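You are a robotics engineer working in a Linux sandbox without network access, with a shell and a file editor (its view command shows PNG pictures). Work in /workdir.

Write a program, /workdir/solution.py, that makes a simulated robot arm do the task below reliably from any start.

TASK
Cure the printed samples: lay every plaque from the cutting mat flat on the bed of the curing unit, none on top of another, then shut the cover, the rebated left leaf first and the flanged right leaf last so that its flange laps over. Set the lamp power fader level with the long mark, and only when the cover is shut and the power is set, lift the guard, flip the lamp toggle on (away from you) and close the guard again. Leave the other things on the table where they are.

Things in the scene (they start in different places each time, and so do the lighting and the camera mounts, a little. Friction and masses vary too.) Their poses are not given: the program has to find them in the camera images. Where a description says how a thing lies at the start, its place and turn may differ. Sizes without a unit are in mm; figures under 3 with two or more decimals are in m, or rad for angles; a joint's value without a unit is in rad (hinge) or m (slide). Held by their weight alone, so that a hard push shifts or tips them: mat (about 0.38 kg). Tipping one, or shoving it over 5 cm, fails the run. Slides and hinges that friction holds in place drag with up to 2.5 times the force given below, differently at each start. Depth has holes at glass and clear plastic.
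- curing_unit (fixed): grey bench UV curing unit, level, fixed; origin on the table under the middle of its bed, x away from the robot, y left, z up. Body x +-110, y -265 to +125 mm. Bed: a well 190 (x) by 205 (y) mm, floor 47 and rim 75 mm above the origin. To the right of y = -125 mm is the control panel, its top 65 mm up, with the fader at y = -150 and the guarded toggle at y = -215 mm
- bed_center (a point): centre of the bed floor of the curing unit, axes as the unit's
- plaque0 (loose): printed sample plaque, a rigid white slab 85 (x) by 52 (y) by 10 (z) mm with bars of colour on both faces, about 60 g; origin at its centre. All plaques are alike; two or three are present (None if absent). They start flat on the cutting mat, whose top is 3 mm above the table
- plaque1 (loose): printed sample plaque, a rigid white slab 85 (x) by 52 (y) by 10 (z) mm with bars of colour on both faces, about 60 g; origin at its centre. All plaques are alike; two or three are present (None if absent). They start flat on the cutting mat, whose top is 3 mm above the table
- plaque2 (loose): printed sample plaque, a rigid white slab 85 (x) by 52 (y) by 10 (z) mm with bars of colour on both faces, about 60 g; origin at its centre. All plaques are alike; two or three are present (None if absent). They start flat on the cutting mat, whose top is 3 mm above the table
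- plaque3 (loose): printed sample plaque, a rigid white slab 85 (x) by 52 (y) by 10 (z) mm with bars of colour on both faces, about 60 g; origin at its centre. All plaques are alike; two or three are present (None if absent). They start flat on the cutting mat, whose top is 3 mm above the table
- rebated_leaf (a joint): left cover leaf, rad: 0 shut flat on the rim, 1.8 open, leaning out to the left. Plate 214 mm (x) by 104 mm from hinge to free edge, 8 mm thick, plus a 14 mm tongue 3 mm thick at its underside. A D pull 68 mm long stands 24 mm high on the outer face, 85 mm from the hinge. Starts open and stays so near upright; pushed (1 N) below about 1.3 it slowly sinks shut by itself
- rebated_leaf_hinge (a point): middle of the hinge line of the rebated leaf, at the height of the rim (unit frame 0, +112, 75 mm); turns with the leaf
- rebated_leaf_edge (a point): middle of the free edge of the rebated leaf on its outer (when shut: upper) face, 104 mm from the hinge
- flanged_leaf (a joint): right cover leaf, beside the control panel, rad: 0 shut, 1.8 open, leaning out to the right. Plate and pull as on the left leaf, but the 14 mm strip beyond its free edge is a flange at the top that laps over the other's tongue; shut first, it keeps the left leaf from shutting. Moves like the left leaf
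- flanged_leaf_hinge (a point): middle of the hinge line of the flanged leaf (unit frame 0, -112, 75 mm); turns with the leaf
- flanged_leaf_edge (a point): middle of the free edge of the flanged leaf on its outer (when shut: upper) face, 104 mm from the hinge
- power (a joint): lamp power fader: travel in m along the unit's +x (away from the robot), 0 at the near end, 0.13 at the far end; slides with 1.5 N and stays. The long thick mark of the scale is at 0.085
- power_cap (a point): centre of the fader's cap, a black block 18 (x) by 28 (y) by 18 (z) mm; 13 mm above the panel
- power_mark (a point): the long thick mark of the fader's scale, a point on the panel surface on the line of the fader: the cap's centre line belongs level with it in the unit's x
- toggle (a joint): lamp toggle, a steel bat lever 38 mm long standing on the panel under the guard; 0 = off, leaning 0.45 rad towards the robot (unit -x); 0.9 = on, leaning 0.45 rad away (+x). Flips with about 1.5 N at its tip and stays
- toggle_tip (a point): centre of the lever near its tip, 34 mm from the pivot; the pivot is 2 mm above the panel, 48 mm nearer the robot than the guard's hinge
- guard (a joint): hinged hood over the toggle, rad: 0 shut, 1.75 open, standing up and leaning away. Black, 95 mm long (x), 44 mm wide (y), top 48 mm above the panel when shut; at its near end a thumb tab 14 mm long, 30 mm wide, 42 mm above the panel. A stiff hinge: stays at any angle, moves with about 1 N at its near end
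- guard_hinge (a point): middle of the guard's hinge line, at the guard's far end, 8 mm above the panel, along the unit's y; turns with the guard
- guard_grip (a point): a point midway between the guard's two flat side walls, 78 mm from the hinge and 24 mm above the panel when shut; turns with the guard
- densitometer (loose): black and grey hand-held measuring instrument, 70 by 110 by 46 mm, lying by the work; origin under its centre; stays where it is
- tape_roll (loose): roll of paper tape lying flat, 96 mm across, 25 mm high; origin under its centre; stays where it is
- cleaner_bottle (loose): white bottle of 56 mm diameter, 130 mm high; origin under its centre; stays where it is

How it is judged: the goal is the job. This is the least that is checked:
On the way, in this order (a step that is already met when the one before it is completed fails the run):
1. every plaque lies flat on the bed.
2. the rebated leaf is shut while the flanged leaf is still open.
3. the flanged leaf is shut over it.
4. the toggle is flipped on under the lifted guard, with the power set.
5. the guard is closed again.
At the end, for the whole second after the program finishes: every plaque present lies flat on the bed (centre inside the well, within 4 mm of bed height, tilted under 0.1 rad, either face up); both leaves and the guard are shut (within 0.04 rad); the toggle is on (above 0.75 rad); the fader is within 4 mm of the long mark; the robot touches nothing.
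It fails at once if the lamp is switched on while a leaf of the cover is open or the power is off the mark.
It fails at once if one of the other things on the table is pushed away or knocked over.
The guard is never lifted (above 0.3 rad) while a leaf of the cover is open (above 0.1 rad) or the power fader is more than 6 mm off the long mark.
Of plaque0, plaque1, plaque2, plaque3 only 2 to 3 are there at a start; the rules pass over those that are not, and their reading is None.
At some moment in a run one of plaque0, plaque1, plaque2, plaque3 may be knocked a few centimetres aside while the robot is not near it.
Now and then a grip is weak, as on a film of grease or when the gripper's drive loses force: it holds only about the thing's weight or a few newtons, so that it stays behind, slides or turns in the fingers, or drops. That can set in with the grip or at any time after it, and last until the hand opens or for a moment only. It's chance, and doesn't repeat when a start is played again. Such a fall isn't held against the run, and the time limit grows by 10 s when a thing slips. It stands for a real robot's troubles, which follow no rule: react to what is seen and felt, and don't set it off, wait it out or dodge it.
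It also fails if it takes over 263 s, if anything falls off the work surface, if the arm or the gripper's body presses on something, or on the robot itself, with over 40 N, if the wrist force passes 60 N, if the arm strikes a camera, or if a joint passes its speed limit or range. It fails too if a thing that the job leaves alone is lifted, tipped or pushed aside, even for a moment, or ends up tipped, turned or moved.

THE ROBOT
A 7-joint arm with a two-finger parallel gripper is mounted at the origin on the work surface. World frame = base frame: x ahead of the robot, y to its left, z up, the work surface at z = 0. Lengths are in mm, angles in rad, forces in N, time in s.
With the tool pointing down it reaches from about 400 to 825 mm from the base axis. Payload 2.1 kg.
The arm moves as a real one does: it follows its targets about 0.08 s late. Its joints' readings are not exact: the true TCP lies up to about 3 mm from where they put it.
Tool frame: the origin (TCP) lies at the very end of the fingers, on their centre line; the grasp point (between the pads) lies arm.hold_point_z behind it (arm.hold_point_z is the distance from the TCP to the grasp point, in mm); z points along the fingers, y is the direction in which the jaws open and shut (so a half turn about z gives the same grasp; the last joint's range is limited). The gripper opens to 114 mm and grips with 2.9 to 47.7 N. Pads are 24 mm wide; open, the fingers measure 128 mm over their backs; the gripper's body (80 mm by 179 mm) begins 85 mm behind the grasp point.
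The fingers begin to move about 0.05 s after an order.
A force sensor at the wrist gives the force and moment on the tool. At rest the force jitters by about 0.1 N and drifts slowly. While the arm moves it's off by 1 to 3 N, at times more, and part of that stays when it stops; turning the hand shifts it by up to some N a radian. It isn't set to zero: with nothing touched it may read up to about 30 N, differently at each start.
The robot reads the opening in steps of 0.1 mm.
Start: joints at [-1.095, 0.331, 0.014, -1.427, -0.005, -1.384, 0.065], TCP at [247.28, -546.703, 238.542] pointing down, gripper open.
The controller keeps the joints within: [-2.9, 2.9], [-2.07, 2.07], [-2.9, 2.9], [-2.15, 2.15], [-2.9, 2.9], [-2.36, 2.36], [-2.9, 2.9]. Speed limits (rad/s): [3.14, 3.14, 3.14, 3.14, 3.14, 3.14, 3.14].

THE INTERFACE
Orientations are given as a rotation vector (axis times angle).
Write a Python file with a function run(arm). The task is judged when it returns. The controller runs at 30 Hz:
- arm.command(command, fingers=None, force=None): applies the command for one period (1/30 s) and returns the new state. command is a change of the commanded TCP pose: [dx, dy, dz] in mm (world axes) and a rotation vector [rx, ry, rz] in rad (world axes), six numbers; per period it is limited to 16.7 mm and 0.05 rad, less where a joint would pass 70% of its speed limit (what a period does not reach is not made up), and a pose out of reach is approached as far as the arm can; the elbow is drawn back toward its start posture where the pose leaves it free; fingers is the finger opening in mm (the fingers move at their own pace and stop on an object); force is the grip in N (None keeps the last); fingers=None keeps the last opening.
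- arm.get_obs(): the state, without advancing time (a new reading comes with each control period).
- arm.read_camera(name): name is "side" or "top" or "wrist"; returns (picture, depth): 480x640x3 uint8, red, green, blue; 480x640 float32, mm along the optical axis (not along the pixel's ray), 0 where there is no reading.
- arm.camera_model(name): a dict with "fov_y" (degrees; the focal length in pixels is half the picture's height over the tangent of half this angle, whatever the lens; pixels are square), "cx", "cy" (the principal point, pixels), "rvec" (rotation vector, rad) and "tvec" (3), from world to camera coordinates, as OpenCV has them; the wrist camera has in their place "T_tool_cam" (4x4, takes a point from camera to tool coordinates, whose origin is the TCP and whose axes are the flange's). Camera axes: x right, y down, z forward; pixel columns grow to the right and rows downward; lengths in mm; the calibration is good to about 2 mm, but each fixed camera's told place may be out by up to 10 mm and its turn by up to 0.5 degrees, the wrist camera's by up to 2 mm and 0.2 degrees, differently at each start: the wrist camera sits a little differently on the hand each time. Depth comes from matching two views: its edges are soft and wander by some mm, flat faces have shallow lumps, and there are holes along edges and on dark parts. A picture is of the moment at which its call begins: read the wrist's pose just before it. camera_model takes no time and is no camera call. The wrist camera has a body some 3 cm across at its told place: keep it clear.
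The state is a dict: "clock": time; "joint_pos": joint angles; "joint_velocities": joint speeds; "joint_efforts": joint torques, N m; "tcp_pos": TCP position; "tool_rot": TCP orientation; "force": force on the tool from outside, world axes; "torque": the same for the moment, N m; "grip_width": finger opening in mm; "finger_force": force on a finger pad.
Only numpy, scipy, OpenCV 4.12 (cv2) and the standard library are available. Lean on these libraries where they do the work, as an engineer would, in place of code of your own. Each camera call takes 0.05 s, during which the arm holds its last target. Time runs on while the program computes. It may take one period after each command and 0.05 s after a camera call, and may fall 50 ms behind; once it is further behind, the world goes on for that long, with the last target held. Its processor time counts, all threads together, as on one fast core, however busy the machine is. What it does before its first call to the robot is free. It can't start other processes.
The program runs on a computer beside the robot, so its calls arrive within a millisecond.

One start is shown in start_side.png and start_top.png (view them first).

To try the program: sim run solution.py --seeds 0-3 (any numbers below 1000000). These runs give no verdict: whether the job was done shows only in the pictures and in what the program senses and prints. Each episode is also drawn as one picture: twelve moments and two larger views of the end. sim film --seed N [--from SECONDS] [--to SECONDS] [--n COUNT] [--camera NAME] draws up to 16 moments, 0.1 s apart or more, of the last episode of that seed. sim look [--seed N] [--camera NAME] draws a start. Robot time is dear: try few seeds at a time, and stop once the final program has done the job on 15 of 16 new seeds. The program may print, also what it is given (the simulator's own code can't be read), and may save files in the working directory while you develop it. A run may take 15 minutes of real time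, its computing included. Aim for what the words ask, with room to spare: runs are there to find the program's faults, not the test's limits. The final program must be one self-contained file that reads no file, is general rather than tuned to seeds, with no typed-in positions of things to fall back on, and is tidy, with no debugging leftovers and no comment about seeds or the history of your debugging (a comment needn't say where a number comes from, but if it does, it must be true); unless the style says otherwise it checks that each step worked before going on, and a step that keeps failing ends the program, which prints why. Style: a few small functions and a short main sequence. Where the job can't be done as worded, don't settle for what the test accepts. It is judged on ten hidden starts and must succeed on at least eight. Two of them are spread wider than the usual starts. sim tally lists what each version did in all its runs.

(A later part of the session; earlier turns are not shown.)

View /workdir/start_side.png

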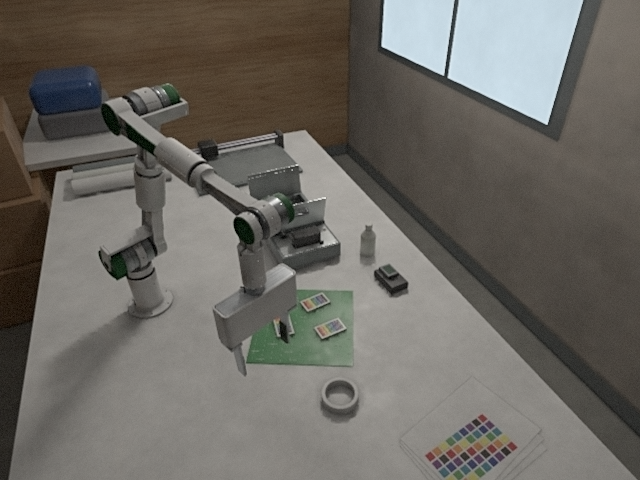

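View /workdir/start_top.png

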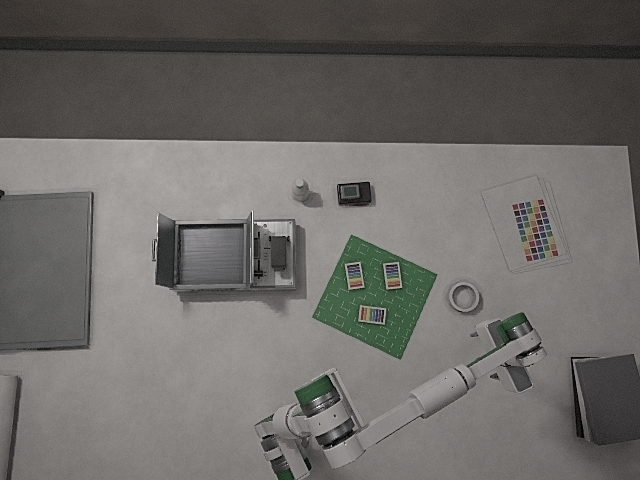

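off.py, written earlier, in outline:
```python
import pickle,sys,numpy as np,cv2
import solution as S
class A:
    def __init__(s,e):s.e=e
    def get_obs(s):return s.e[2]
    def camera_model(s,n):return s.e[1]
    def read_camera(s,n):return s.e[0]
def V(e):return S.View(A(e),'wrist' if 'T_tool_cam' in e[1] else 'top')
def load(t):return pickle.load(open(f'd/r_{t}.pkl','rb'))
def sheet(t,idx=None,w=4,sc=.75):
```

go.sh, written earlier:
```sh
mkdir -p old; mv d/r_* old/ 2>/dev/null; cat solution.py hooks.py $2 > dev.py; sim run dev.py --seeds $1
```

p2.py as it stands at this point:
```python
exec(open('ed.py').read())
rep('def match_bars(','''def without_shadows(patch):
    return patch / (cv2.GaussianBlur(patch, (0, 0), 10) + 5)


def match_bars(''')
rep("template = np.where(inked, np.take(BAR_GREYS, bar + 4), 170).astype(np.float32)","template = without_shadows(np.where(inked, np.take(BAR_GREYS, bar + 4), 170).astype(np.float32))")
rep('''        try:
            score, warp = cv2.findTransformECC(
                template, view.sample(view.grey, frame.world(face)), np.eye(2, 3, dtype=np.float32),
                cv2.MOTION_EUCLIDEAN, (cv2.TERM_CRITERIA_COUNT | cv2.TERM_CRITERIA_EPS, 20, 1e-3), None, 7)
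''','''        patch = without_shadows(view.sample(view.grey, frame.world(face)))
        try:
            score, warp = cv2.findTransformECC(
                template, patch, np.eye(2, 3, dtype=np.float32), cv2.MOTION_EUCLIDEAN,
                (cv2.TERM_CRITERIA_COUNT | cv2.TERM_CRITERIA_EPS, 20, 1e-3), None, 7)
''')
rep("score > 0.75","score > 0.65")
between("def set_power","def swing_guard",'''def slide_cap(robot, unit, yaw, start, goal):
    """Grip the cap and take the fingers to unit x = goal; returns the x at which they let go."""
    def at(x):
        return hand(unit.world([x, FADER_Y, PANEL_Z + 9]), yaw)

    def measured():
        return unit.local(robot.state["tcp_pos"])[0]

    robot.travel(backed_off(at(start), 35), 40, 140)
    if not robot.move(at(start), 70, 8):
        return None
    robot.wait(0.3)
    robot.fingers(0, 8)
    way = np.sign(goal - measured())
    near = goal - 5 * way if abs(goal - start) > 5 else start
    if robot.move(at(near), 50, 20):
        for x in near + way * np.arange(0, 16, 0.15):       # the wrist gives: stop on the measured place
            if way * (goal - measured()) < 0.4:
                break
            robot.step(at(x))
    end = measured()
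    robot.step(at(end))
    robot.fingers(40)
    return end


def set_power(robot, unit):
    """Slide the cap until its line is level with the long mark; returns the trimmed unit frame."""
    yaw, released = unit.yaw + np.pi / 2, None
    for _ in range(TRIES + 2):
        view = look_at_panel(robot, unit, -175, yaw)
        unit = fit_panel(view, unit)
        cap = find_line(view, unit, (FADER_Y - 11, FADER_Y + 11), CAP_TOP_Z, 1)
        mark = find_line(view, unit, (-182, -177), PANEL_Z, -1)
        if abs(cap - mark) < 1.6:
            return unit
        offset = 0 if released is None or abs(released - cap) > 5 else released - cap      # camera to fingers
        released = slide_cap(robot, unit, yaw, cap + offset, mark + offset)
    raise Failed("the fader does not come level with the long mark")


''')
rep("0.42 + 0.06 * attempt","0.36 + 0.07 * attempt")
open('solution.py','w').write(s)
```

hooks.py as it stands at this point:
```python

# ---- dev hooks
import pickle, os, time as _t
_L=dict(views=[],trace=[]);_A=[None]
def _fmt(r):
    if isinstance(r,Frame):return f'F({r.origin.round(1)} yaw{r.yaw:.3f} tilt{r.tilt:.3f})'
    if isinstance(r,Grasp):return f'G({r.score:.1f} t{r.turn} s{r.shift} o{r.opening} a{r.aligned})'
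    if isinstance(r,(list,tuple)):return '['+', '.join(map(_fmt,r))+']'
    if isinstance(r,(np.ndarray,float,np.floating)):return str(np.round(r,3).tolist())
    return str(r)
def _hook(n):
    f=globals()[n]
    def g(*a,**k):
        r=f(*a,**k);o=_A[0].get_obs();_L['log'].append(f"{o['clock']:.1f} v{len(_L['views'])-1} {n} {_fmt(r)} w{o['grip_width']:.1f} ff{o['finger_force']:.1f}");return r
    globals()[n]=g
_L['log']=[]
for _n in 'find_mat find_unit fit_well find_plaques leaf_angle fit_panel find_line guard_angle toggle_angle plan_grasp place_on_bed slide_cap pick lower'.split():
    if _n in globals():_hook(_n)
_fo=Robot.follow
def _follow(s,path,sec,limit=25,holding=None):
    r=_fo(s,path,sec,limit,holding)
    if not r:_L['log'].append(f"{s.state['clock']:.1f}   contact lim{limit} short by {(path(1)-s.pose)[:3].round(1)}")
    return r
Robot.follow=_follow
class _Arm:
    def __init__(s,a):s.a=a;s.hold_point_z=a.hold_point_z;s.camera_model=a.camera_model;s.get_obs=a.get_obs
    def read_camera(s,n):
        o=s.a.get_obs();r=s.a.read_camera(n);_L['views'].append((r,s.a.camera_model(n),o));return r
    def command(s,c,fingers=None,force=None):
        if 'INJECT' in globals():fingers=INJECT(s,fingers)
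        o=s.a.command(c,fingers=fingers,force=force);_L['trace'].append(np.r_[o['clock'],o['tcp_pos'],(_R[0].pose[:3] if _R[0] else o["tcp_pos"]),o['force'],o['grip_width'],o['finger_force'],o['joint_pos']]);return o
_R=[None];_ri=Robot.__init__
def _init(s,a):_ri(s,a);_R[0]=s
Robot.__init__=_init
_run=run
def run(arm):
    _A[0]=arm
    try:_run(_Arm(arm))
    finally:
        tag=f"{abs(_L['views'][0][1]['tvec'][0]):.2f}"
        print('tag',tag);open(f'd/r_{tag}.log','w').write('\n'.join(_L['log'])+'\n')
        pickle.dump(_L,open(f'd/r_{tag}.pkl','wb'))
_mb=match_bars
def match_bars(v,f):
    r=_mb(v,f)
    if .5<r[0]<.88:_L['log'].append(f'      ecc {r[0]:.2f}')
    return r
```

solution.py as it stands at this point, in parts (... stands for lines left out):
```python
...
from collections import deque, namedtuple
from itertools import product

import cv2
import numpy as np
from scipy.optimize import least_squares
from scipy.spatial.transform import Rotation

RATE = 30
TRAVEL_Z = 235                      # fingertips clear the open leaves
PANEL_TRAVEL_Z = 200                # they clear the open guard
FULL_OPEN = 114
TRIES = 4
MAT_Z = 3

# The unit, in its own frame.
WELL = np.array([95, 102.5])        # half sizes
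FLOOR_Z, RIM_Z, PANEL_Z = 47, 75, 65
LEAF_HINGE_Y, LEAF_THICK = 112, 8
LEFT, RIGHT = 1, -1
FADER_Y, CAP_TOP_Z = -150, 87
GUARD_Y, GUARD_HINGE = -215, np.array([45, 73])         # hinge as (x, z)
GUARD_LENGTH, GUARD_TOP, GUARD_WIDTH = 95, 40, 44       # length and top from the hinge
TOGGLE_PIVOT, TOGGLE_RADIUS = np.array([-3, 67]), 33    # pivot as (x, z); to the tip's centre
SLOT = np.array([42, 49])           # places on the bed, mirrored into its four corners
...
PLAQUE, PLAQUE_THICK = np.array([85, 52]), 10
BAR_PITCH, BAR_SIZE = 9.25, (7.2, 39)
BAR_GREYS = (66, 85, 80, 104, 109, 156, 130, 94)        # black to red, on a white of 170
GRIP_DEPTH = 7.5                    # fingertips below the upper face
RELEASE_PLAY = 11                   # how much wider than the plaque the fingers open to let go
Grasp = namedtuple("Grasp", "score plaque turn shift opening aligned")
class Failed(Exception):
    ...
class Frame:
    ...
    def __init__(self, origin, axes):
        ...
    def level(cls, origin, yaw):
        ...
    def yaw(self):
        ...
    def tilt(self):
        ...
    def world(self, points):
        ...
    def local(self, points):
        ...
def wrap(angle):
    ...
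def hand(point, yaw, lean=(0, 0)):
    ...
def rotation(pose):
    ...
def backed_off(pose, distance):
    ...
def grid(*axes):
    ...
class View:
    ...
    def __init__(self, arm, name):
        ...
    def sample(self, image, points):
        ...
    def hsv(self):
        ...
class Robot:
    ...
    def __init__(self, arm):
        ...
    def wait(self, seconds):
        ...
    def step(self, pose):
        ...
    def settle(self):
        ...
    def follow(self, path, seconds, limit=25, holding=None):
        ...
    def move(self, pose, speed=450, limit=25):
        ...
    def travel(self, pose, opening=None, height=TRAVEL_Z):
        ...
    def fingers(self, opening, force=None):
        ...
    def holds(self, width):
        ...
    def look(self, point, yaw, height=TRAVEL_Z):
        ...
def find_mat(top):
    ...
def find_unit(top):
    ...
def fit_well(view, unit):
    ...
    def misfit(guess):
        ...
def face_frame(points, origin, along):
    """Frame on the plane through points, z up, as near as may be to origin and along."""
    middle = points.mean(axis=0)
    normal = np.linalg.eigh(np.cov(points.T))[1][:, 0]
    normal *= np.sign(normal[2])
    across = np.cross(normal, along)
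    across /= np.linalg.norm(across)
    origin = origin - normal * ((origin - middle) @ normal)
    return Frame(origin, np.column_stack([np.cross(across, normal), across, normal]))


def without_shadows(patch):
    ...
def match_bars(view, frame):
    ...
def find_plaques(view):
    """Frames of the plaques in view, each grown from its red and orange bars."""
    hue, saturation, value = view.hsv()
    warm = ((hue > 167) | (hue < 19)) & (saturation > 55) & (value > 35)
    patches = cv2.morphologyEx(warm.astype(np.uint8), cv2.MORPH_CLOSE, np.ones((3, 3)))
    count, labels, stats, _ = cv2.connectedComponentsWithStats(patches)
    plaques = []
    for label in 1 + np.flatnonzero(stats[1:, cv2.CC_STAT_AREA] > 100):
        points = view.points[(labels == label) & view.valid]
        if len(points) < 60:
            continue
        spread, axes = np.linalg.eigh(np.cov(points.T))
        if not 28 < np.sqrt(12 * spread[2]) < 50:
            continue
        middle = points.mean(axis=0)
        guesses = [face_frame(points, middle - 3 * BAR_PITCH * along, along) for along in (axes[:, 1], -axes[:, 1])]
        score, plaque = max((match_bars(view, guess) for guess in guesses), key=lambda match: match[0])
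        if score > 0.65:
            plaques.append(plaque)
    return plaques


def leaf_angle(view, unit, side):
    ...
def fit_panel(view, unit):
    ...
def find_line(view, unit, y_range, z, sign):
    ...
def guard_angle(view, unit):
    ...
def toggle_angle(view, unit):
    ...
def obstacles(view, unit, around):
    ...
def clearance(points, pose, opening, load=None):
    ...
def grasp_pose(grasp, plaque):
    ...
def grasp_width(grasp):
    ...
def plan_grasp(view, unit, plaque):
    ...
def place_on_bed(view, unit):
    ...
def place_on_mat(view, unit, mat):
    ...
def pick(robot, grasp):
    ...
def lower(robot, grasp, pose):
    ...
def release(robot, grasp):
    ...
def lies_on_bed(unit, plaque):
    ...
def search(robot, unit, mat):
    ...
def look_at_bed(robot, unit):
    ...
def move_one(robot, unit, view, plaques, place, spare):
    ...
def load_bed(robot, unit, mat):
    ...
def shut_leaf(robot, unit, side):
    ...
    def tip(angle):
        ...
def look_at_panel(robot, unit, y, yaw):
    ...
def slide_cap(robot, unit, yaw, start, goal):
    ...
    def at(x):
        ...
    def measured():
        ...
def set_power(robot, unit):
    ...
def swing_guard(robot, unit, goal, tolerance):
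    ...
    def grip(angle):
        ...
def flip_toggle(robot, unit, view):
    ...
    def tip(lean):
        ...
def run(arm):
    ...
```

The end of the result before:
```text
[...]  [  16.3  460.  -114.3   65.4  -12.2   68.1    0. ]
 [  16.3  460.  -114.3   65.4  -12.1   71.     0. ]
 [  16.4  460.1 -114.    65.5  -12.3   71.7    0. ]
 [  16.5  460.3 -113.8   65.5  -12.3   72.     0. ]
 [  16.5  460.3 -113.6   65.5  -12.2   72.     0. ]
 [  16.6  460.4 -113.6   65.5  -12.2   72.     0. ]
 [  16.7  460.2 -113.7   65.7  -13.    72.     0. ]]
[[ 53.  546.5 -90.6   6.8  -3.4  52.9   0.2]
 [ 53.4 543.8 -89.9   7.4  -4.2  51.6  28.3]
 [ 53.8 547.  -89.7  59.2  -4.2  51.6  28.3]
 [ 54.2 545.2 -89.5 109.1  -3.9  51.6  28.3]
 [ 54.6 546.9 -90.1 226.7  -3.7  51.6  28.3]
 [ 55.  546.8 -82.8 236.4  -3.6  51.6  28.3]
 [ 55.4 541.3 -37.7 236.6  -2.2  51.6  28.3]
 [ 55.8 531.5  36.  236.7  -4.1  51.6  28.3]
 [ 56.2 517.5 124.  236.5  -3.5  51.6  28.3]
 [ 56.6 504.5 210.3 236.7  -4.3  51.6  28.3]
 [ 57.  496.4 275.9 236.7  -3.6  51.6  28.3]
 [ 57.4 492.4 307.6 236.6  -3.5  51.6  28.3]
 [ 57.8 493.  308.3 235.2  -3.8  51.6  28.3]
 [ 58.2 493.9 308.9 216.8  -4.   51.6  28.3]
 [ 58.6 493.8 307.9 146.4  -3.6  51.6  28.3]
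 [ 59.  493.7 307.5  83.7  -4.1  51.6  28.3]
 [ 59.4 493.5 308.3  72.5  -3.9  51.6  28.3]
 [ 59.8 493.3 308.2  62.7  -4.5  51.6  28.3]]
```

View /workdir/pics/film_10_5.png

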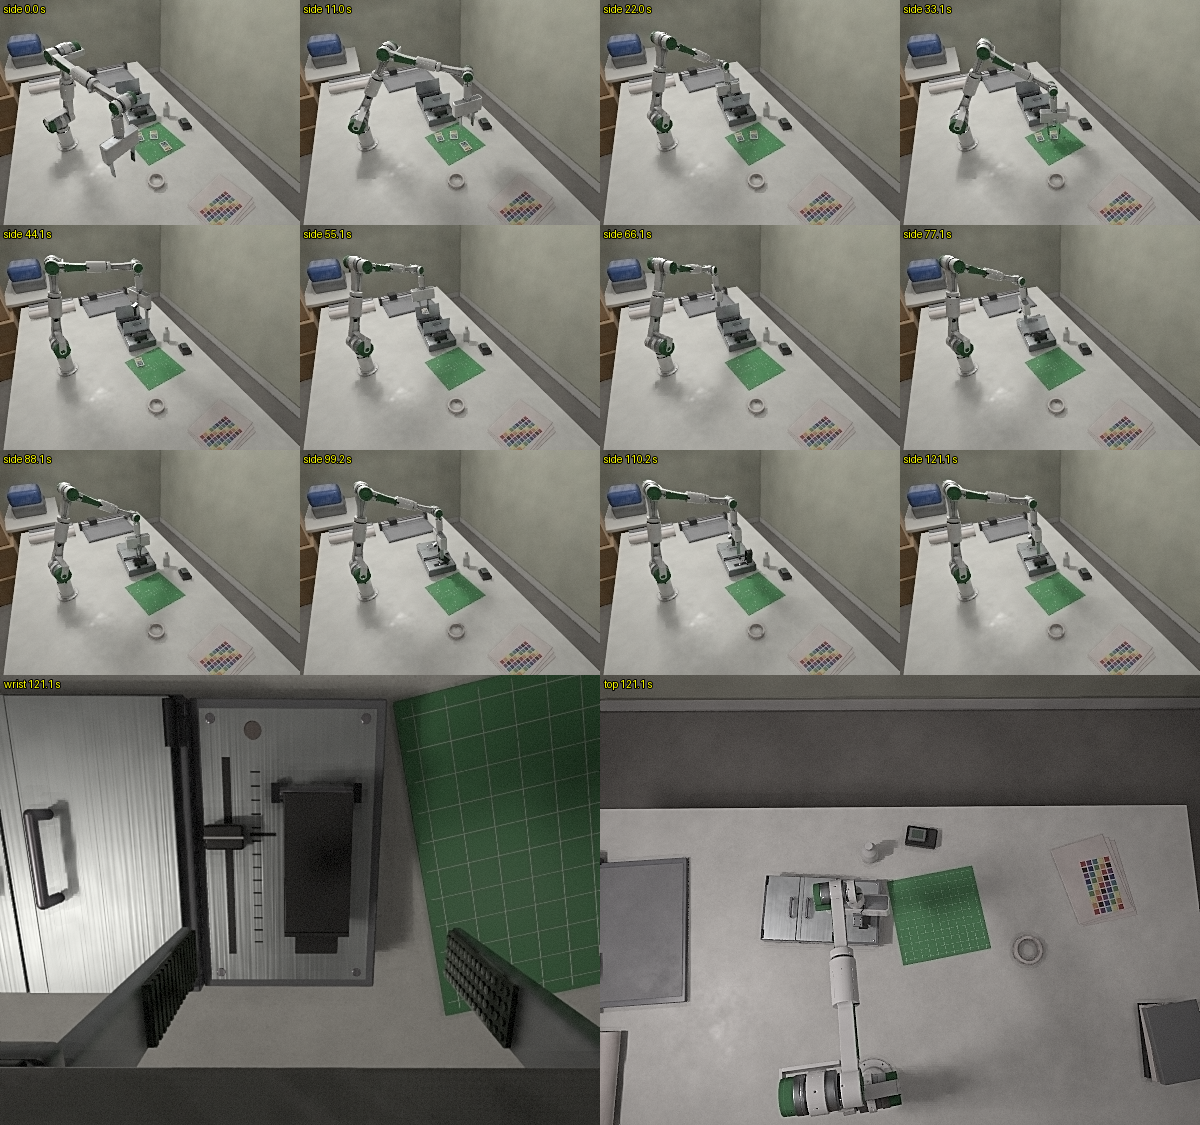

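```bash
cd /workdir; sim film --seed 3 --from 50.5 --to 58.5 --n 12 --camera wrist; python3 -c "
from off import *
np.set_printoptions(suppress=True,linewidth=150)
T=np.array(load('88.05')['trace']);print(T[(T[:,0]>50.3)&(T[:,0]<58)][::5][:,[0,1,2,3,9,10,11]].round(1))"
```

View /workdir/pics/part_3_3.png

```text
picture: /workdir/pics/part_3_3.png
[[  50.3  399.9 -276.6    7.4    0.1   72.     0. ]
 [  50.5  400.  -276.7    6.6    0.3   65.6    0. ]
 [  50.7  400.5 -277.     6.6    0.9   51.6   30. ]
 [  50.8  400.5 -277.     6.6    0.4   51.6   30. ]
 [  51.   397.5 -275.1    7.6   -1.7   51.6   30. ]
 [  51.2  396.5 -274.7   25.4    0.2   51.6   30. ]
 [  51.3  399.4 -276.2   49.9   -0.5   51.6   30. ]
 [  51.5  400.  -276.7   64.8   -0.5   51.1   30.2]
 [  51.7  398.5 -275.9   77.1   -2.2   50.8   30. ]
 [  51.8  399.2 -276.3  119.1   -0.2   50.8   30. ]
 [  52.   399.7 -277.   175.3    0.3   50.8   30. ]
 [  52.2  400.1 -276.9  220.4    0.8   50.8   30. ]
 [  52.3  400.6 -275.7  234.8   -0.1   50.8   30. ]
 [  52.5  400.7 -273.9  236.3    0.1   50.8   30. ]
 [  52.7  402.  -258.6  236.6   -0.6   50.8   30. ]
 [  52.8  407.3 -230.1  236.6   -0.8   50.8   30. ]
 [  53.   414.4 -191.3  236.7   -0.8   50.8   30. ]
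 [  53.2  423.2 -143.9  236.8    0.2   50.8   30. ]
 [  53.3  433.   -89.9  236.9    0.2   50.8   30. ]
 [  53.5  443.5  -30.9  237.    -0.9   50.8   30. ]
 [  53.7  450.9   30.8  236.1   -0.1   50.8   30. ]
 [  53.8  462.2   92.9  236.2   -0.6   50.8   30. ]
 [  54.   473.5  154.6  236.3   -0.9   50.8   30. ]
 [  54.2  482.7  210.4  236.3    0.7   50.8   30. ]
 [  54.3  490.8  258.7  236.3   -0.6   50.8   30. ]
 [  54.5  496.8  300.   236.3    0.    50.8   30. ]
 [  54.7  501.7  329.9  236.3   -0.7   50.8   30. ]
 [  54.8  504.7  348.6  236.3   -0.6   50.8   30. ]
 [  55.   506.5  354.8  236.    -0.4   50.8   30. ]
 [  55.2  507.4  354.   235.6   -0.6   50.8   30. ]
 [  55.3  507.8  353.6  235.2   -0.3   50.8   30. ]
 [  55.5  507.1  353.7  233.9   -0.6   50.8   30. ]
 [  55.7  509.   357.   221.2   -0.    50.8   30. ]
 [  55.8  506.6  354.9  196.3   -0.4   50.8   30. ]
 [  56.   506.4  354.6  165.8    0.6   50.8   30. ]
 [  56.2  506.3  354.6  133.4   -1.    50.8   30. ]
 [  56.3  506.1  354.5  104.4   -0.1   50.8   30. ]
 [  56.5  506.5  354.6   83.3   -0.4   50.8   30. ]
 [  56.7  506.8  354.6   73.7   -0.4   50.8   30. ]
 [  56.8  507.2  354.7   72.6   -0.4   50.8   30. ]
 [  57.   507.5  354.9   70.3   -0.    50.8   30. ]
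 [  57.2  507.3  354.8   66.1   -0.3   50.8   30. ]
 [  57.3  507.3  354.7   61.3   -0.5   50.8   30. ]
 [  57.5  507.3  354.7   56.6   -0.5   50.8   30. ]
 [  57.7  507.6  354.8   55.2    8.    50.8   30. ]
 [  57.8  507.5  354.9   53.8    0.2   61.6    0. ]
 [  58.   506.9  354.4   53.3    0.3   63.     0. ]]
```

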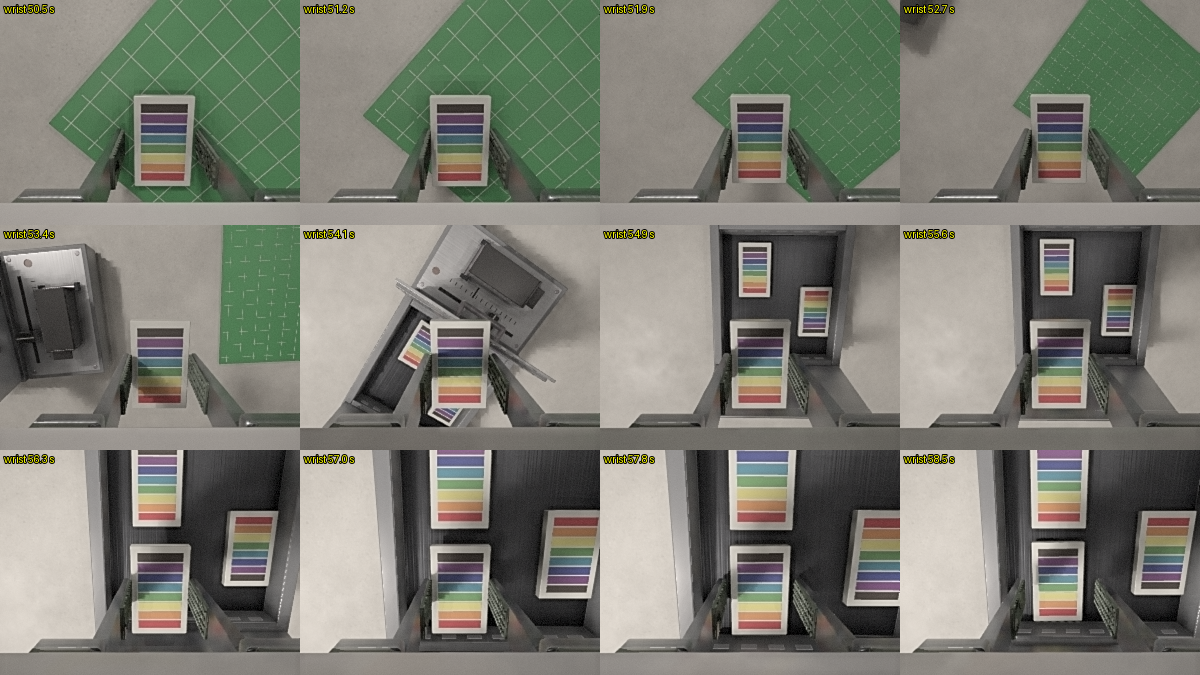

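```bash
cd /workdir; cat > p3.py <<'E'
exec(open('ed.py').read())
rep('''    across = np.cross(normal, along)
    across /= np.linalg.norm(across)
''','''    across = np.cross(normal, along)
    across /= max(np.linalg.norm(across), 1e-9)
''')
rep("score > 0.65","score > 0.7")
rep("TRAVEL_Z = 235  ","TRAVEL_Z = 240  ")
open('solution.py','w').write(s)
E
python3 p3.py
cat > inj.py <<'E'
_PLAN={'89.49':[-290,-60],'61.92':[-250,-110],'102.77':[-215,-20],'88.05':[-180,-330]}
_U=[None];_fw=fit_well
def fit_well(v,u):_U[0]=_fw(v,u);return _U[0]
_D=dict(n=0,t=None,rest=0)
def INJECT(s,fingers):
    if _U[0] is None:return fingers
    o=s.get_obs();plan=_PLAN.get(f"{abs(_L['views'][0][1]['tvec'][0]):.2f}",[])
    if _D['t'] is not None:
        if o['clock']-_D['t']>.2:_D['t']=None;return 0
        return fingers
    y=_U[0].local(o['tcp_pos'])[1];last=_D.get('y',y);_D['y']=y
    if _D['n']<len(plan) and o['finger_force']>5 and 45<o['grip_width']<58 and o['tcp_pos'][2]>220 and last<plan[_D['n']]<=y and _D['rest']<=0:
        _D['n']+=1;_D['t']=o['clock'];_D['rest']=900;_L['log'].append(f"{o['clock']:.1f} DROP at {_U[0].local(o['tcp_pos']).round()}");return 58
    _D['rest']-=1
    return fingers
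def shut_leaf(*a):raise Failed('LOADED')
E
sh go.sh 0-3 inj.py;  grep -v -e place_on_bed -e find_mat -e find_unit d/r_*.log | cut -c5-230
```

```text
seed 0: stopped at 202.99 s: the program stopped with an error, or used up its computing time (202.99 s, 1.49 s of it while the program computed)
  peaks (forces smoothed over 0.04 s; joint_speed as a share of its limit): {'wrist_N': 6.66, 'joint_speed': 0.7}
  printed:
    Traceback (most recent call last):
      File "/workdir/dev.py", line 735, in run
        pickle.dump(_L,open(f'd/r_{tag}.pkl','wb'))
        ~~~~~~~~~~~^^^^^^^^^^^^^^^^^^^^^^^^^^^^^^^^
    OSError: [Errno 27] File too large
    a plaque slipped out on the way
    a plaque stayed behind
    a plaque stayed behind
    a plaque stayed behind
    a plaque slipped out on the way
    a plaque stayed behind
    a plaque stayed behind
    a plaque stayed behind
    a plaque stayed behind
    stopped: the plaques could not all be laid on the bed
    tag 89.49
seed 1: ran (76.94 s, 1.09 s of it while the program computed)
  peaks (forces smoothed over 0.04 s; joint_speed as a share of its limit): {'wrist_N': 3.12, 'joint_speed': 0.58}
  printed:
    a plaque slipped out on the way
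    a plaque slipped out on the way
    stopped: LOADED
    tag 61.92
seed 2: ran (112.27 s, 1.32 s of it while the program computed)
  peaks (forces smoothed over 0.04 s; joint_speed as a share of its limit): {'wrist_N': 10.55, 'joint_speed': 0.67}
  printed:
    a plaque slipped out on the way
    a plaque slipped out on the way
    setting a plaque down on the mat to try again
    stopped: LOADED
    tag 102.77
seed 3: stopped at 208.70 s: the program stopped with an error, or used up its computing time (208.7 s, 1.75 s of it while the program computed)
  peaks (forces smoothed over 0.04 s; joint_speed as a share of its limit): {'wrist_N': 4.27, 'joint_speed': 0.7}
  printed:
    Traceback (most recent call last):
      File "/workdir/dev.py", line 735, in run
        pickle.dump(_L,open(f'd/r_{tag}.pkl','wb'))
        ~~~~~~~~~~~^^^^^^^^^^^^^^^^^^^^^^^^^^^^^^^^
    OSError: [Errno 27] File too large
    a plaque slipped out on the way
    a plaque slipped out on the way
    stopped: the plaques could not all be laid on the bed
    tag 88.05
seed 0 drawn, picture: /workdir/pics/film_14_0.png
seed 1 drawn, picture: /workdir/pics/film_14_1.png
seed 2 drawn, picture: /workdir/pics/film_14_2.png
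seed 3 drawn, picture: /workdir/pics/film_14_3.png
4 run
102.77.log:6.1 v1 fit_well F([516.7 311.4   1.1] yaw-0.090 tilt0.000) w113.6 ff0.0
102.77.log:8.1 v2 find_plaques [] w113.6 ff0.0
102.77.log:10.6 v3 find_plaques [F([ 552.4 -206.9   12.9] yaw-0.943 tilt0.003), F([ 439.3 -245.4   13.4] yaw0.917 tilt0.016), F([ 460.7 -115.5   13.3] yaw2.661 tilt0.006)] w113.6 ff0.0
102.77.log:10.6 v3 plan_grasp G(11.9 t0 s0 o72 a0) w113.6 ff0.0
102.77.log:10.6 v3 plan_grasp G(11.6 t0 s0 o72 a0) w113.6 ff0.0
102.77.log:10.6 v3 plan_grasp G(11.9 t2 s0 o72 a0) w113.6 ff0.0
102.77.log:13.1 v4 find_plaques [F([ 439.5 -244.5   13. ] yaw0.920 tilt0.002), F([ 461.  -114.7   13.1] yaw2.662 tilt0.002)] w72.0 ff0.0
102.77.log:15.7 v4 pick True w51.7 ff30.0
102.77.log:17.8 DROP at [ -34. -210.  239.]
102.77.log:19.2 v4 lower True w0.5 ff0.0
102.77.log:21.1 v5 find_plaques [] w113.6 ff0.0
102.77.log:23.9 v6 find_plaques [F([ 552.3 -206.9   13. ] yaw-0.943 tilt0.011), F([ 439.3 -245.3   13.3] yaw0.917 tilt0.016)] w113.6 ff0.0
102.77.log:23.9 v6 plan_grasp G(11.8 t0 s0 o72 a0) w113.6 ff0.0
102.77.log:23.9 v6 plan_grasp G(11.6 t0 s0 o72 a0) w113.6 ff0.0
102.77.log:26.6 v7 find_plaques [F([ 552.9 -206.    13.2] yaw-0.945 tilt0.002)] w72.0 ff0.0
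102.77.log:29.2 v7 pick True w51.7 ff30.0
102.77.log:35.8 v7 lower True w51.7 ff30.0
102.77.log:38.7 v8 find_plaques [F([469.7 268.1  57.3] yaw1.483 tilt0.003)] w113.6 ff0.0
102.77.log:41.5 v9 find_plaques [F([ 439.2 -245.2   13.2] yaw0.919 tilt0.005)] w113.6 ff0.0
102.77.log:41.6 v9 plan_grasp G(11.7 t0 s0 o72 a0) w113.6 ff0.0
102.77.log:44.9 v10 find_plaques [F([ 439.7 -246.1   13.1] yaw0.918 tilt0.003)] w72.0 ff0.0
102.77.log:47.5 v10 pick True w51.7 ff30.0
102.77.log:54.1 v10 lower True w51.7 ff30.0
102.77.log:57.0 v11 find_plaques [F([526.2 291.4  57.5] yaw1.480 tilt0.005), F([469.7 268.1  57.4] yaw1.482 tilt0.004)] w113.6 ff0.0
102.77.log:59.8 v12 find_plaques [] w113.6 ff0.0
102.77.log:61.4 v13 find_plaques [F([523.5 292.6  56.8] yaw1.482 tilt0.000), F([467.1 269.2  57. ] yaw1.480 tilt0.014)] w113.6 ff0.0
102.77.log:63.6 v14 find_plaques [F([468.6 268.5  57.2] yaw1.482 tilt0.006), F([340.9 153.   10.3] yaw-0.208 tilt0.012)] w113.6 ff0.0
102.77.log:63.6 v14 plan_grasp G(9.8 t0 s-14 o72 a0) w113.6 ff0.0
102.77.log:67.0 v15 find_plaques [F([339.3 155.3   9.6] yaw-0.205 tilt0.001)] w72.0 ff0.0
102.77.log:69.6 v15 pick True w51.6 ff30.0
102.77.log:71.5 DROP at [-95. -18. 239.]
102.77.log:72.5 v15 lower True w0.5 ff0.0
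102.77.log:      ecc 0.87
102.77.log:74.5 v16 find_plaques [F([469.6 270.6  56.8] yaw1.484 tilt0.009), F([530.8 293.2  56.6] yaw1.345 tilt0.012), F([490.1 351.4  62.2] yaw-1.831 tilt0.129)] w113.6 ff0.0
102.77.log:74.5 v16 plan_grasp G(11.9 t2 s0 o72 a1) w113.6 ff0.0
102.77.log:      ecc 0.65
102.77.log:79.9 v17 find_plaques [F([490.3 348.6  63. ] yaw-1.834 tilt0.122), F([469.9 267.9  57.9] yaw1.481 tilt0.020)] w72.0 ff0.0
102.77.log:82.5 v17 pick True w51.6 ff30.0
102.77.log:88.2   contact lim5 short by [ 0.  0. -2.]
102.77.log:88.2 v17 lower True w51.6 ff30.0
102.77.log:92.5 v18 find_plaques [F([528.7 292.8  57.6] yaw1.415 tilt0.003), F([468.8 269.2  57.6] yaw1.481 tilt0.003)] w113.6 ff0.0
102.77.log:94.9 v19 find_plaques [F([ 495.8 -144.4   13.1] yaw2.860 tilt0.008)] w113.6 ff0.0
102.77.log:94.9 v19 plan_grasp G(11.9 t2 s0 o72 a0) w113.6 ff0.0
102.77.log:97.4 v20 find_plaques [F([ 496.  -143.9   13.2] yaw2.859 tilt0.001)] w72.0 ff0.0
102.77.log:100.0 v20 pick True w51.7 ff30.0
102.77.log:105.6 v20 lower True w51.7 ff30.0
102.77.log:108.5 v21 find_plaques [F([470.  270.7  57.5] yaw1.479 tilt0.007), F([530.2 294.2  57.4] yaw1.415 tilt0.008), F([478.4 363.   57.8] yaw1.482 tilt0.002)] w113.6 ff0.0
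102.77.log:110.9 v22 find_plaques [] w113.6 ff0.0
61.92.log:6.0 v1 fit_well F([542.4 250.6   2. ] yaw0.117 tilt0.000) w113.6 ff0.0
61.92.log:7.4 v2 find_plaques [] w113.6 ff0.0
61.92.log:9.9 v3 find_plaques [F([ 636.9 -246.    14.4] yaw-2.152 tilt0.009), F([ 597.2 -135.1   14.9] yaw0.891 tilt0.018), F([ 464.3 -219.6   14.8] yaw1.893 tilt0.009)] w113.6 ff0.0
61.92.log:9.9 v3 plan_grasp G(11.6 t2 s0 o72 a0) w113.6 ff0.0
61.92.log:9.9 v3 plan_grasp G(11.6 t0 s0 o72 a0) w113.6 ff0.0
61.92.log:9.9 v3 plan_grasp G(11.7 t2 s0 o72 a0) w113.6 ff0.0
61.92.log:13.5 v4 find_plaques [F([ 465.9 -219.8   14. ] yaw1.894 tilt0.001), F([ 598.7 -135.3   14.4] yaw0.892 tilt0.005)] w72.0 ff0.0
61.92.log:16.1 v4 pick True w51.7 ff30.0
61.92.log:18.8 DROP at [ -85. -247.  238.]
61.92.log:20.8 v4 lower True w0.5 ff0.0
61.92.log:22.6 v5 find_plaques [] w113.6 ff0.0
61.92.log:25.9 v6 find_plaques [F([ 636.9 -245.9   14.3] yaw-2.152 tilt0.005), F([ 597.2 -135.    14.8] yaw0.891 tilt0.020)] w113.6 ff0.0
61.92.log:25.9 v6 plan_grasp G(11.7 t2 s0 o72 a0) w113.6 ff0.0
61.92.log:25.9 v6 plan_grasp G(11.6 t0 s0 o72 a0) w113.6 ff0.0
61.92.log:29.4 v7 find_plaques [F([ 595.8 -138.    15. ] yaw0.889 tilt0.001), F([ 635.3 -248.8   14.6] yaw-2.152 tilt0.004)] w72.0 ff0.0
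61.92.log:32.0 v7 pick True w51.6 ff30.0
61.92.log:37.4 v7 lower True w51.6 ff30.0
61.92.log:40.2 v8 find_plaques [F([503.7 197.5  58.6] yaw-1.452 tilt0.003)] w113.6 ff0.0
61.92.log:43.5 v9 find_plaques [F([555.9 -76.4  14.8] yaw0.923 tilt0.009)] w113.6 ff0.0
61.92.log:43.5 v9 plan_grasp G(9.7 t0 s-14 o72 a0) w113.6 ff0.0
61.92.log:46.9 v10 find_plaques [F([554.9 -78.4  14.3] yaw0.922 tilt0.002)] w72.0 ff0.0
61.92.log:49.5 v10 pick True w51.6 ff30.0
61.92.log:51.1 DROP at [  27. -106.  239.]
61.92.log:51.7 v10 lower True w21.1 ff0.0
61.92.log:53.6 v11 find_plaques [F([577.6 228.9  58.6] yaw1.161 tilt0.009), F([503.8 197.5  58.6] yaw-1.453 tilt0.005)] w113.6 ff0.0
61.92.log:56.7 v12 find_plaques [] w113.6 ff0.0
61.92.log:58.4 v13 find_plaques [F([576.9 232.1  58.9] yaw1.161 tilt0.003), F([503.1 200.6  58.7] yaw-1.453 tilt0.003), F([363.3  57.4  12. ] yaw-2.347 tilt0.008)] w113.6 ff0.0
61.92.log:58.4 v13 plan_grasp G(11.8 t2 s0 o72 a0) w113.6 ff0.0
61.92.log:61.2 v14 find_plaques [F([362.   57.5  10.6] yaw-2.344 tilt0.003)] w72.0 ff0.0
61.92.log:63.8 v14 pick True w51.6 ff30.0
61.92.log:70.3 v14 lower True w51.6 ff30.0
61.92.log:73.2 v15 find_plaques [F([507.8 199.8  58.1] yaw-1.453 tilt0.009), F([581.7 231.2  58.2] yaw1.161 tilt0.007), F([496.4 294.5  58.5] yaw1.689 tilt0.010)] w113.6 ff0.0
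61.92.log:75.6 v16 find_plaques [] w113.6 ff0.0
88.05.log:5.9 v1 fit_well F([467.6 302.3   1.5] yaw0.031 tilt0.000) w113.6 ff0.0
88.05.log:6.8 v2 find_plaques [] w113.6 ff0.0
88.05.log:10.0 v3 find_plaques [F([ 533.  -426.1   13.5] yaw0.176 tilt0.018), F([ 524.7 -272.5   14.3] yaw-2.986 tilt0.012), F([ 401.4 -278.7   14.2] yaw-2.398 tilt0.006)] w113.6 ff0.0
88.05.log:10.0 v3 plan_grasp G(11.6 t0 s0 o72 a0) w113.6 ff0.0
88.05.log:10.0 v3 plan_grasp G(11.8 t2 s0 o72 a0) w113.6 ff0.0
88.05.log:10.0 v3 plan_grasp G(11.7 t2 s0 o72 a0) w113.6 ff0.0
88.05.log:      ecc 0.85
88.05.log:12.9 v4 find_plaques [F([ 532.7 -425.5   13.8] yaw0.210 tilt0.002), F([ 524.6 -273.6   14.3] yaw-2.986 tilt0.003)] w72.0 ff0.0
88.05.log:15.5 v4 pick True w51.6 ff30.0
88.05.log:17.6 DROP at [ -23. -172.  240.]
88.05.log:18.6 v4 lower True w0.5 ff0.0
88.05.log:20.8 v5 find_plaques [F([409.6 337.   58.3] yaw1.581 tilt0.004)] w113.6 ff0.0
88.05.log:24.8 v6 find_plaques [F([ 533.  -426.1   13.5] yaw0.176 tilt0.010), F([ 401.3 -278.6   14. ] yaw-2.399 tilt0.007)] w113.6 ff0.0
88.05.log:24.8 v6 plan_grasp G(11.7 t0 s0 o72 a0) w113.6 ff0.0
88.05.log:24.8 v6 plan_grasp G(11.7 t2 s0 o72 a0) w113.6 ff0.0
88.05.log:27.7 v7 find_plaques [F([ 532.3 -427.3   14.6] yaw0.176 tilt0.002)] w72.0 ff0.0
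88.05.log:30.3 v7 pick True w51.6 ff30.0
88.05.log:36.5   contact lim5 short by [ 0.   0.  -0.2]
88.05.log:36.5 v7 lower True w51.6 ff30.0
88.05.log:39.4 v8 find_plaques [F([402.7 353.1  58.3] yaw1.752 tilt0.004), F([508.7 256.1  58.1] yaw1.600 tilt0.004)] w113.6 ff0.0
88.05.log:42.7 v9 find_plaques [F([ 401.3 -278.5   14.1] yaw-2.399 tilt0.003)] w113.6 ff0.0
88.05.log:42.8 v9 plan_grasp G(11.7 t2 s0 o72 a0) w113.6 ff0.0
88.05.log:46.3 v10 find_plaques [F([ 401.  -279.    14.1] yaw-2.397 tilt0.005)] w72.0 ff0.0
88.05.log:48.9 v10 pick True w51.6 ff30.0
88.05.log:50.7 DROP at [ -64. -319.  239.]
88.05.log:52.5 v10 lower True w0.5 ff0.0
88.05.log:54.8 v11 find_plaques [F([402.7 353.   58.2] yaw1.752 tilt0.005), F([508.8 256.   58.2] yaw1.601 tilt0.007)] w113.6 ff0.0
88.05.log:58.7 v12 find_plaques [] w113.6 ff0.0
88.05.log:      ecc 0.64
88.05.log:61.0 v13 find_plaques [F([507.6 257.4  57.7] yaw1.600 tilt0.006), F([169.7  82.4  11.1] yaw-1.331 tilt0.021)] w113.6 ff0.0
88.05.log:61.0 v13 plan_grasp G(11.5 t2 s0 o72 a0) w113.6 ff0.0
88.05.log:      ecc 0.60
88.05.log:71.2 v14 find_plaques [] w72.0 ff0.0
88.05.log:71.2 v14 pick False w72.0 ff0.0
88.05.log:77.2 v15 find_plaques [F([402.6 353.1  58.2] yaw1.752 tilt0.000), F([508.6 256.   58. ] yaw1.603 tilt0.009)] w113.6 ff0.0
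88.05.log:81.6 v16 find_plaques [] w113.6 ff0.0
88.05.log:      ecc 0.58
88.05.log:83.8 v17 find_plaques [F([507.6 257.3  57.8] yaw1.599 tilt0.003), F([169.6  82.5  11. ] yaw-1.330 tilt0.018)] w113.6 ff0.0
88.05.log:83.8 v17 plan_grasp G(11.6 t2 s0 o72 a0) w113.6 ff0.0
88.05.log:      ecc 0.61
88.05.log:94.1 v18 find_plaques [] w72.0 ff0.0
88.05.log:94.1 v18 pick False w72.0 ff0.0
88.05.log:100.1 v19 find_plaques [F([402.6 353.1  58.3] yaw1.752 tilt0.006), F([508.6 256.   58. ] yaw1.601 tilt0.004)] w113.6 ff0.0
88.05.log:104.5 v20 find_plaques [] w113.6 ff0.0
88.05.log:      ecc 0.60
88.05.log:106.7 v21 find_plaques [F([507.6 257.3  57.9] yaw1.600 tilt0.004), F([169.6  82.5  11. ] yaw-1.329 tilt0.016)] w113.6 ff0.0
88.05.log:106.7 v21 plan_grasp G(11.6 t2 s0 o72 a0) w113.6 ff0.0
88.05.log:      ecc 0.61
88.05.log:117.0 v22 find_plaques [] w72.0 ff0.0
88.05.log:117.0 v22 pick False w72.0 ff0.0
88.05.log:123.0 v23 find_plaques [F([402.6 353.1  58.3] yaw1.751 tilt0.006), F([508.6 256.   58. ] yaw1.600 tilt0.012)] w113.6 ff0.0
88.05.log:127.4 v24 find_plaques [] w113.6 ff0.0
88.05.log:      ecc 0.59
88.05.log:129.7 v25 find_plaques [F([507.6 257.3  57.8] yaw1.597 tilt0.013), F([169.7  82.5  11.1] yaw-1.327 tilt0.006)] w113.6 ff0.0
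88.05.log:129.7 v25 plan_grasp G(11.7 t2 s0 o72 a0) w113.6 ff0.0
88.05.log:      ecc 0.60
88.05.log:140.0 v26 find_plaques [] w72.0 ff0.0
88.05.log:140.0 v26 pick False w72.0 ff0.0
88.05.log:145.9 v27 find_plaques [F([402.6 353.1  58.1] yaw1.752 tilt0.003), F([508.6 256.   58.1] yaw1.602 tilt0.005)] w113.6 ff0.0
88.05.log:150.3 v28 find_plaques [] w113.6 ff0.0
88.05.log:      ecc 0.59
88.05.log:152.6 v29 find_plaques [F([507.6 257.3  57.8] yaw1.599 tilt0.009), F([169.6  82.5  11. ] yaw-1.329 tilt0.019)] w113.6 ff0.0
88.05.log:152.6 v29 plan_grasp G(11.5 t2 s0 o72 a0) w113.6 ff0.0
88.05.log:      ecc 0.60
88.05.log:162.9 v30 find_plaques [] w72.0 ff0.0
88.05.log:162.9 v30 pick False w72.0 ff0.0
88.05.log:168.8 v31 find_plaques [F([402.6 353.1  58.2] yaw1.752 tilt0.008), F([508.6 256.   58. ] yaw1.600 tilt0.007)] w113.6 ff0.0
88.05.log:173.2 v32 find_plaques [] w113.6 ff0.0
88.05.log:      ecc 0.59
88.05.log:175.5 v33 find_plaques [F([507.6 257.3  57.8] yaw1.601 tilt0.003), F([169.7  82.5  11.1] yaw-1.330 tilt0.023)] w113.6 ff0.0
88.05.log:175.5 v33 plan_grasp G(11.5 t2 s0 o72 a0) w113.6 ff0.0
88.05.log:      ecc 0.61
88.05.log:185.8 v34 find_plaques [] w72.0 ff0.0
88.05.log:185.8 v34 pick False w72.0 ff0.0
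88.05.log:191.7 v35 find_plaques [F([402.6 353.1  58.3] yaw1.751 tilt0.005), F([508.6 256.   58. ] yaw1.600 tilt0.011)] w113.6 ff0.0
88.05.log:196.1 v36 find_plaques [] w113.6 ff0.0
88.05.log:      ecc 0.59
88.05.log:198.4 v37 find_plaques [F([507.6 257.3  57.8] yaw1.600 tilt0.005), F([169.6  82.5  11. ] yaw-1.328 tilt0.021)] w113.6 ff0.0
88.05.log:198.4 v37 plan_grasp G(11.5 t2 s0 o72 a0) w113.6 ff0.0
88.05.log:      ecc 0.61
88.05.log:208.7 v38 find_plaques [] w72.0 ff0.0
88.05.log:208.7 v38 pick False w72.0 ff0.0
89.49.log:5.8 v1 fit_well F([549.6 215.3   0.7] yaw-0.107 tilt0.000) w113.6 ff0.0
89.49.log:6.7 v2 find_plaques [] w113.6 ff0.0
89.49.log:9.4 v3 find_plaques [F([ 462.3 -405.2   12.2] yaw2.982 tilt0.016), F([ 343.6 -294.8   12.4] yaw-1.371 tilt0.020), F([ 430.  -242.1   12.5] yaw2.028 tilt0.001)] w113.6 ff0.0
89.49.log:9.4 v3 plan_grasp G(11.7 t2 s0 o72 a0) w113.6 ff0.0
89.49.log:9.4 v3 plan_grasp G(11.7 t0 s0 o72 a0) w113.6 ff0.0
89.49.log:9.4 v3 plan_grasp G(11.9 t2 s0 o72 a0) w113.6 ff0.0
89.49.log:12.0 v4 find_plaques [F([ 343.9 -295.3   12.8] yaw-1.371 tilt0.007), F([ 430.4 -242.6   13.2] yaw2.027 tilt0.004)] w72.0 ff0.0
89.49.log:14.6 v4 pick True w51.7 ff30.0
89.49.log:16.8 DROP at [ -57. -283.  240.]
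89.49.log:18.8 v4 lower True w0.5 ff0.0
89.49.log:20.6 v5 find_plaques [] w113.6 ff0.0
89.49.log:23.8 v6 find_plaques [F([ 462.3 -405.3   12. ] yaw2.982 tilt0.014), F([ 343.5 -294.7   12.2] yaw-1.371 tilt0.021), F([ 214.9 -103.2    9.9] yaw2.864 tilt0.016)] w113.6 ff0.0
89.49.log:23.8 v6 plan_grasp G(11.7 t2 s0 o72 a0) w113.6 ff0.0
89.49.log:23.8 v6 plan_grasp G(11.7 t0 s0 o72 a0) w113.6 ff0.0
89.49.log:23.8 v6 plan_grasp G(11.8 t2 s0 o72 a0) w113.6 ff0.0
89.49.log:33.2 v7 find_plaques [F([ 344.  -294.9   11.5] yaw-1.369 tilt0.007), F([ 215.1 -103.6    9.4] yaw2.870 tilt0.003)] w72.0 ff0.0
89.49.log:37.1 v7 pick False w72.0 ff0.0
89.49.log:43.4 v8 find_plaques [] w113.6 ff0.0
89.49.log:46.0 v9 find_plaques [F([ 462.3 -405.    11.7] yaw2.982 tilt0.015), F([ 343.6 -294.5   12.1] yaw-1.371 tilt0.013), F([ 214.9 -103.    10. ] yaw2.865 tilt0.014)] w113.6 ff0.0
89.49.log:46.0 v9 plan_grasp G(11.7 t2 s0 o72 a0) w113.6 ff0.0
89.49.log:46.0 v9 plan_grasp G(11.7 t0 s0 o72 a0) w113.6 ff0.0
89.49.log:46.0 v9 plan_grasp G(11.8 t2 s0 o72 a0) w113.6 ff0.0
89.49.log:55.3 v10 find_plaques [F([ 344.  -294.9   11.4] yaw-1.371 tilt0.008), F([ 215.1 -103.6    9.4] yaw2.868 tilt0.008)] w72.0 ff0.0
89.49.log:59.3 v10 pick False w72.0 ff0.0
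89.49.log:65.5 v11 find_plaques [] w113.6 ff0.0
89.49.log:68.1 v12 find_plaques [F([ 392.9 -396.1   11.6] yaw2.963 tilt0.002), F([ 343.6 -294.5   12.1] yaw-1.372 tilt0.017), F([ 214.9 -103.    10. ] yaw2.865 tilt0.011)] w113.6 ff0.0
89.49.log:68.1 v12 plan_grasp G(11.9 t2 s0 o72 a0) w113.6 ff0.0
89.49.log:68.1 v12 plan_grasp G(11.7 t0 s0 o72 a0) w113.6 ff0.0
89.49.log:68.1 v12 plan_grasp G(11.9 t2 s0 o72 a0) w113.6 ff0.0
89.49.log:77.5 v13 find_plaques [F([ 344.  -294.9   11.5] yaw-1.369 tilt0.010), F([ 215.1 -103.5    9.5] yaw2.867 tilt0.008)] w72.0 ff0.0
89.49.log:81.5 v13 pick False w72.0 ff0.0
89.49.log:87.7 v14 find_plaques [] w113.6 ff0.0
89.49.log:90.3 v15 find_plaques [F([ 392.9 -396.1   11.7] yaw2.964 tilt0.005), F([ 343.6 -294.5   12.2] yaw-1.370 tilt0.007), F([ 214.9 -102.9    9.8] yaw2.859 tilt0.031)] w113.6 ff0.0
89.49.log:90.3 v15 plan_grasp G(11.8 t2 s0 o72 a0) w113.6 ff0.0
89.49.log:90.3 v15 plan_grasp G(11.8 t0 s0 o72 a0) w113.6 ff0.0
89.49.log:90.3 v15 plan_grasp G(11.7 t2 s0 o72 a0) w113.6 ff0.0
89.49.log:93.0 v16 find_plaques [F([ 392.  -397.    13.3] yaw2.963 tilt0.008)] w72.0 ff0.0
89.49.log:95.6 v16 pick True w51.7 ff30.0
89.49.log:98.3 DROP at [-46. -59. 240.]
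89.49.log:99.4 v16 lower True w0.5 ff0.0
89.49.log:101.6 v17 find_plaques [F([523.1 182.3  57.4] yaw-1.640 tilt0.003)] w113.6 ff0.0
89.49.log:105.4 v18 find_plaques [F([ 343.6 -294.7   12.4] yaw-1.371 tilt0.008), F([ 214.8 -103.2    9.9] yaw2.859 tilt0.028)] w113.6 ff0.0
89.49.log:105.4 v18 plan_grasp G(11.8 t0 s0 o72 a0) w113.6 ff0.0
89.49.log:105.4 v18 plan_grasp G(11.7 t2 s0 o72 a0) w113.6 ff0.0
89.49.log:108.2 v19 find_plaques [F([ 344.4 -294.3   13.1] yaw-1.371 tilt0.007)] w72.0 ff0.0
89.49.log:110.8 v19 pick True w51.7 ff30.0
89.49.log:117.8 v19 lower True w51.7 ff30.0
89.49.log:120.7 v20 find_plaques [F([524.8 184.6  57.2] yaw-1.641 tilt0.002), F([596.8 259.6  57.4] yaw-1.676 tilt0.005)] w113.6 ff0.0
89.49.log:123.4 v21 find_plaques [F([ 214.9 -103.3   10.1] yaw2.861 tilt0.021)] w113.6 ff0.0
89.49.log:123.4 v21 plan_grasp G(11.8 t2 s0 o72 a0) w113.6 ff0.0
89.49.log:132.7 v22 find_plaques [F([ 215.1 -103.5    9.4] yaw2.868 tilt0.005)] w72.0 ff0.0
89.49.log:136.7 v22 pick False w72.0 ff0.0
89.49.log:143.0 v23 find_plaques [F([594.5 259.3  56.7] yaw-1.676 tilt0.004), F([522.4 184.3  56.6] yaw-1.641 tilt0.007)] w113.6 ff0.0
89.49.log:145.5 v24 find_plaques [F([ 214.8 -102.9    9.8] yaw2.868 tilt0.002)] w113.6 ff0.0
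89.49.log:145.5 v24 plan_grasp G(11.9 t2 s0 o72 a0) w113.6 ff0.0
89.49.log:154.8 v25 find_plaques [F([ 215.1 -103.6    9.4] yaw2.869 tilt0.005)] w72.0 ff0.0
89.49.log:158.8 v25 pick False w72.0 ff0.0
89.49.log:165.0 v26 find_plaques [F([594.4 259.3  56.8] yaw-1.676 tilt0.004), F([522.4 184.3  56.6] yaw-1.641 tilt0.012)] w113.6 ff0.0
89.49.log:167.6 v27 find_plaques [F([ 214.9 -102.9    9.9] yaw2.862 tilt0.021)] w113.6 ff0.0
89.49.log:167.6 v27 plan_grasp G(11.8 t2 s0 o72 a0) w113.6 ff0.0
89.49.log:177.0 v28 find_plaques [F([ 215.1 -103.5    9.4] yaw2.869 tilt0.008)] w72.0 ff0.0
89.49.log:180.9 v28 pick False w72.0 ff0.0
89.49.log:187.2 v29 find_plaques [F([594.5 259.3  56.7] yaw-1.677 tilt0.003), F([522.4 184.3  56.5] yaw-1.641 tilt0.007)] w113.6 ff0.0
89.49.log:189.7 v30 find_plaques [F([ 214.8 -102.9    9.8] yaw2.864 tilt0.016)] w113.6 ff0.0
89.49.log:189.7 v30 plan_grasp G(11.8 t2 s0 o72 a0) w113.6 ff0.0
89.49.log:199.0 v31 find_plaques [F([ 215.1 -103.6    9.4] yaw2.869 tilt0.004)] w72.0 ff0.0
89.49.log:203.0 v31 pick False w72.0 ff0.0
```

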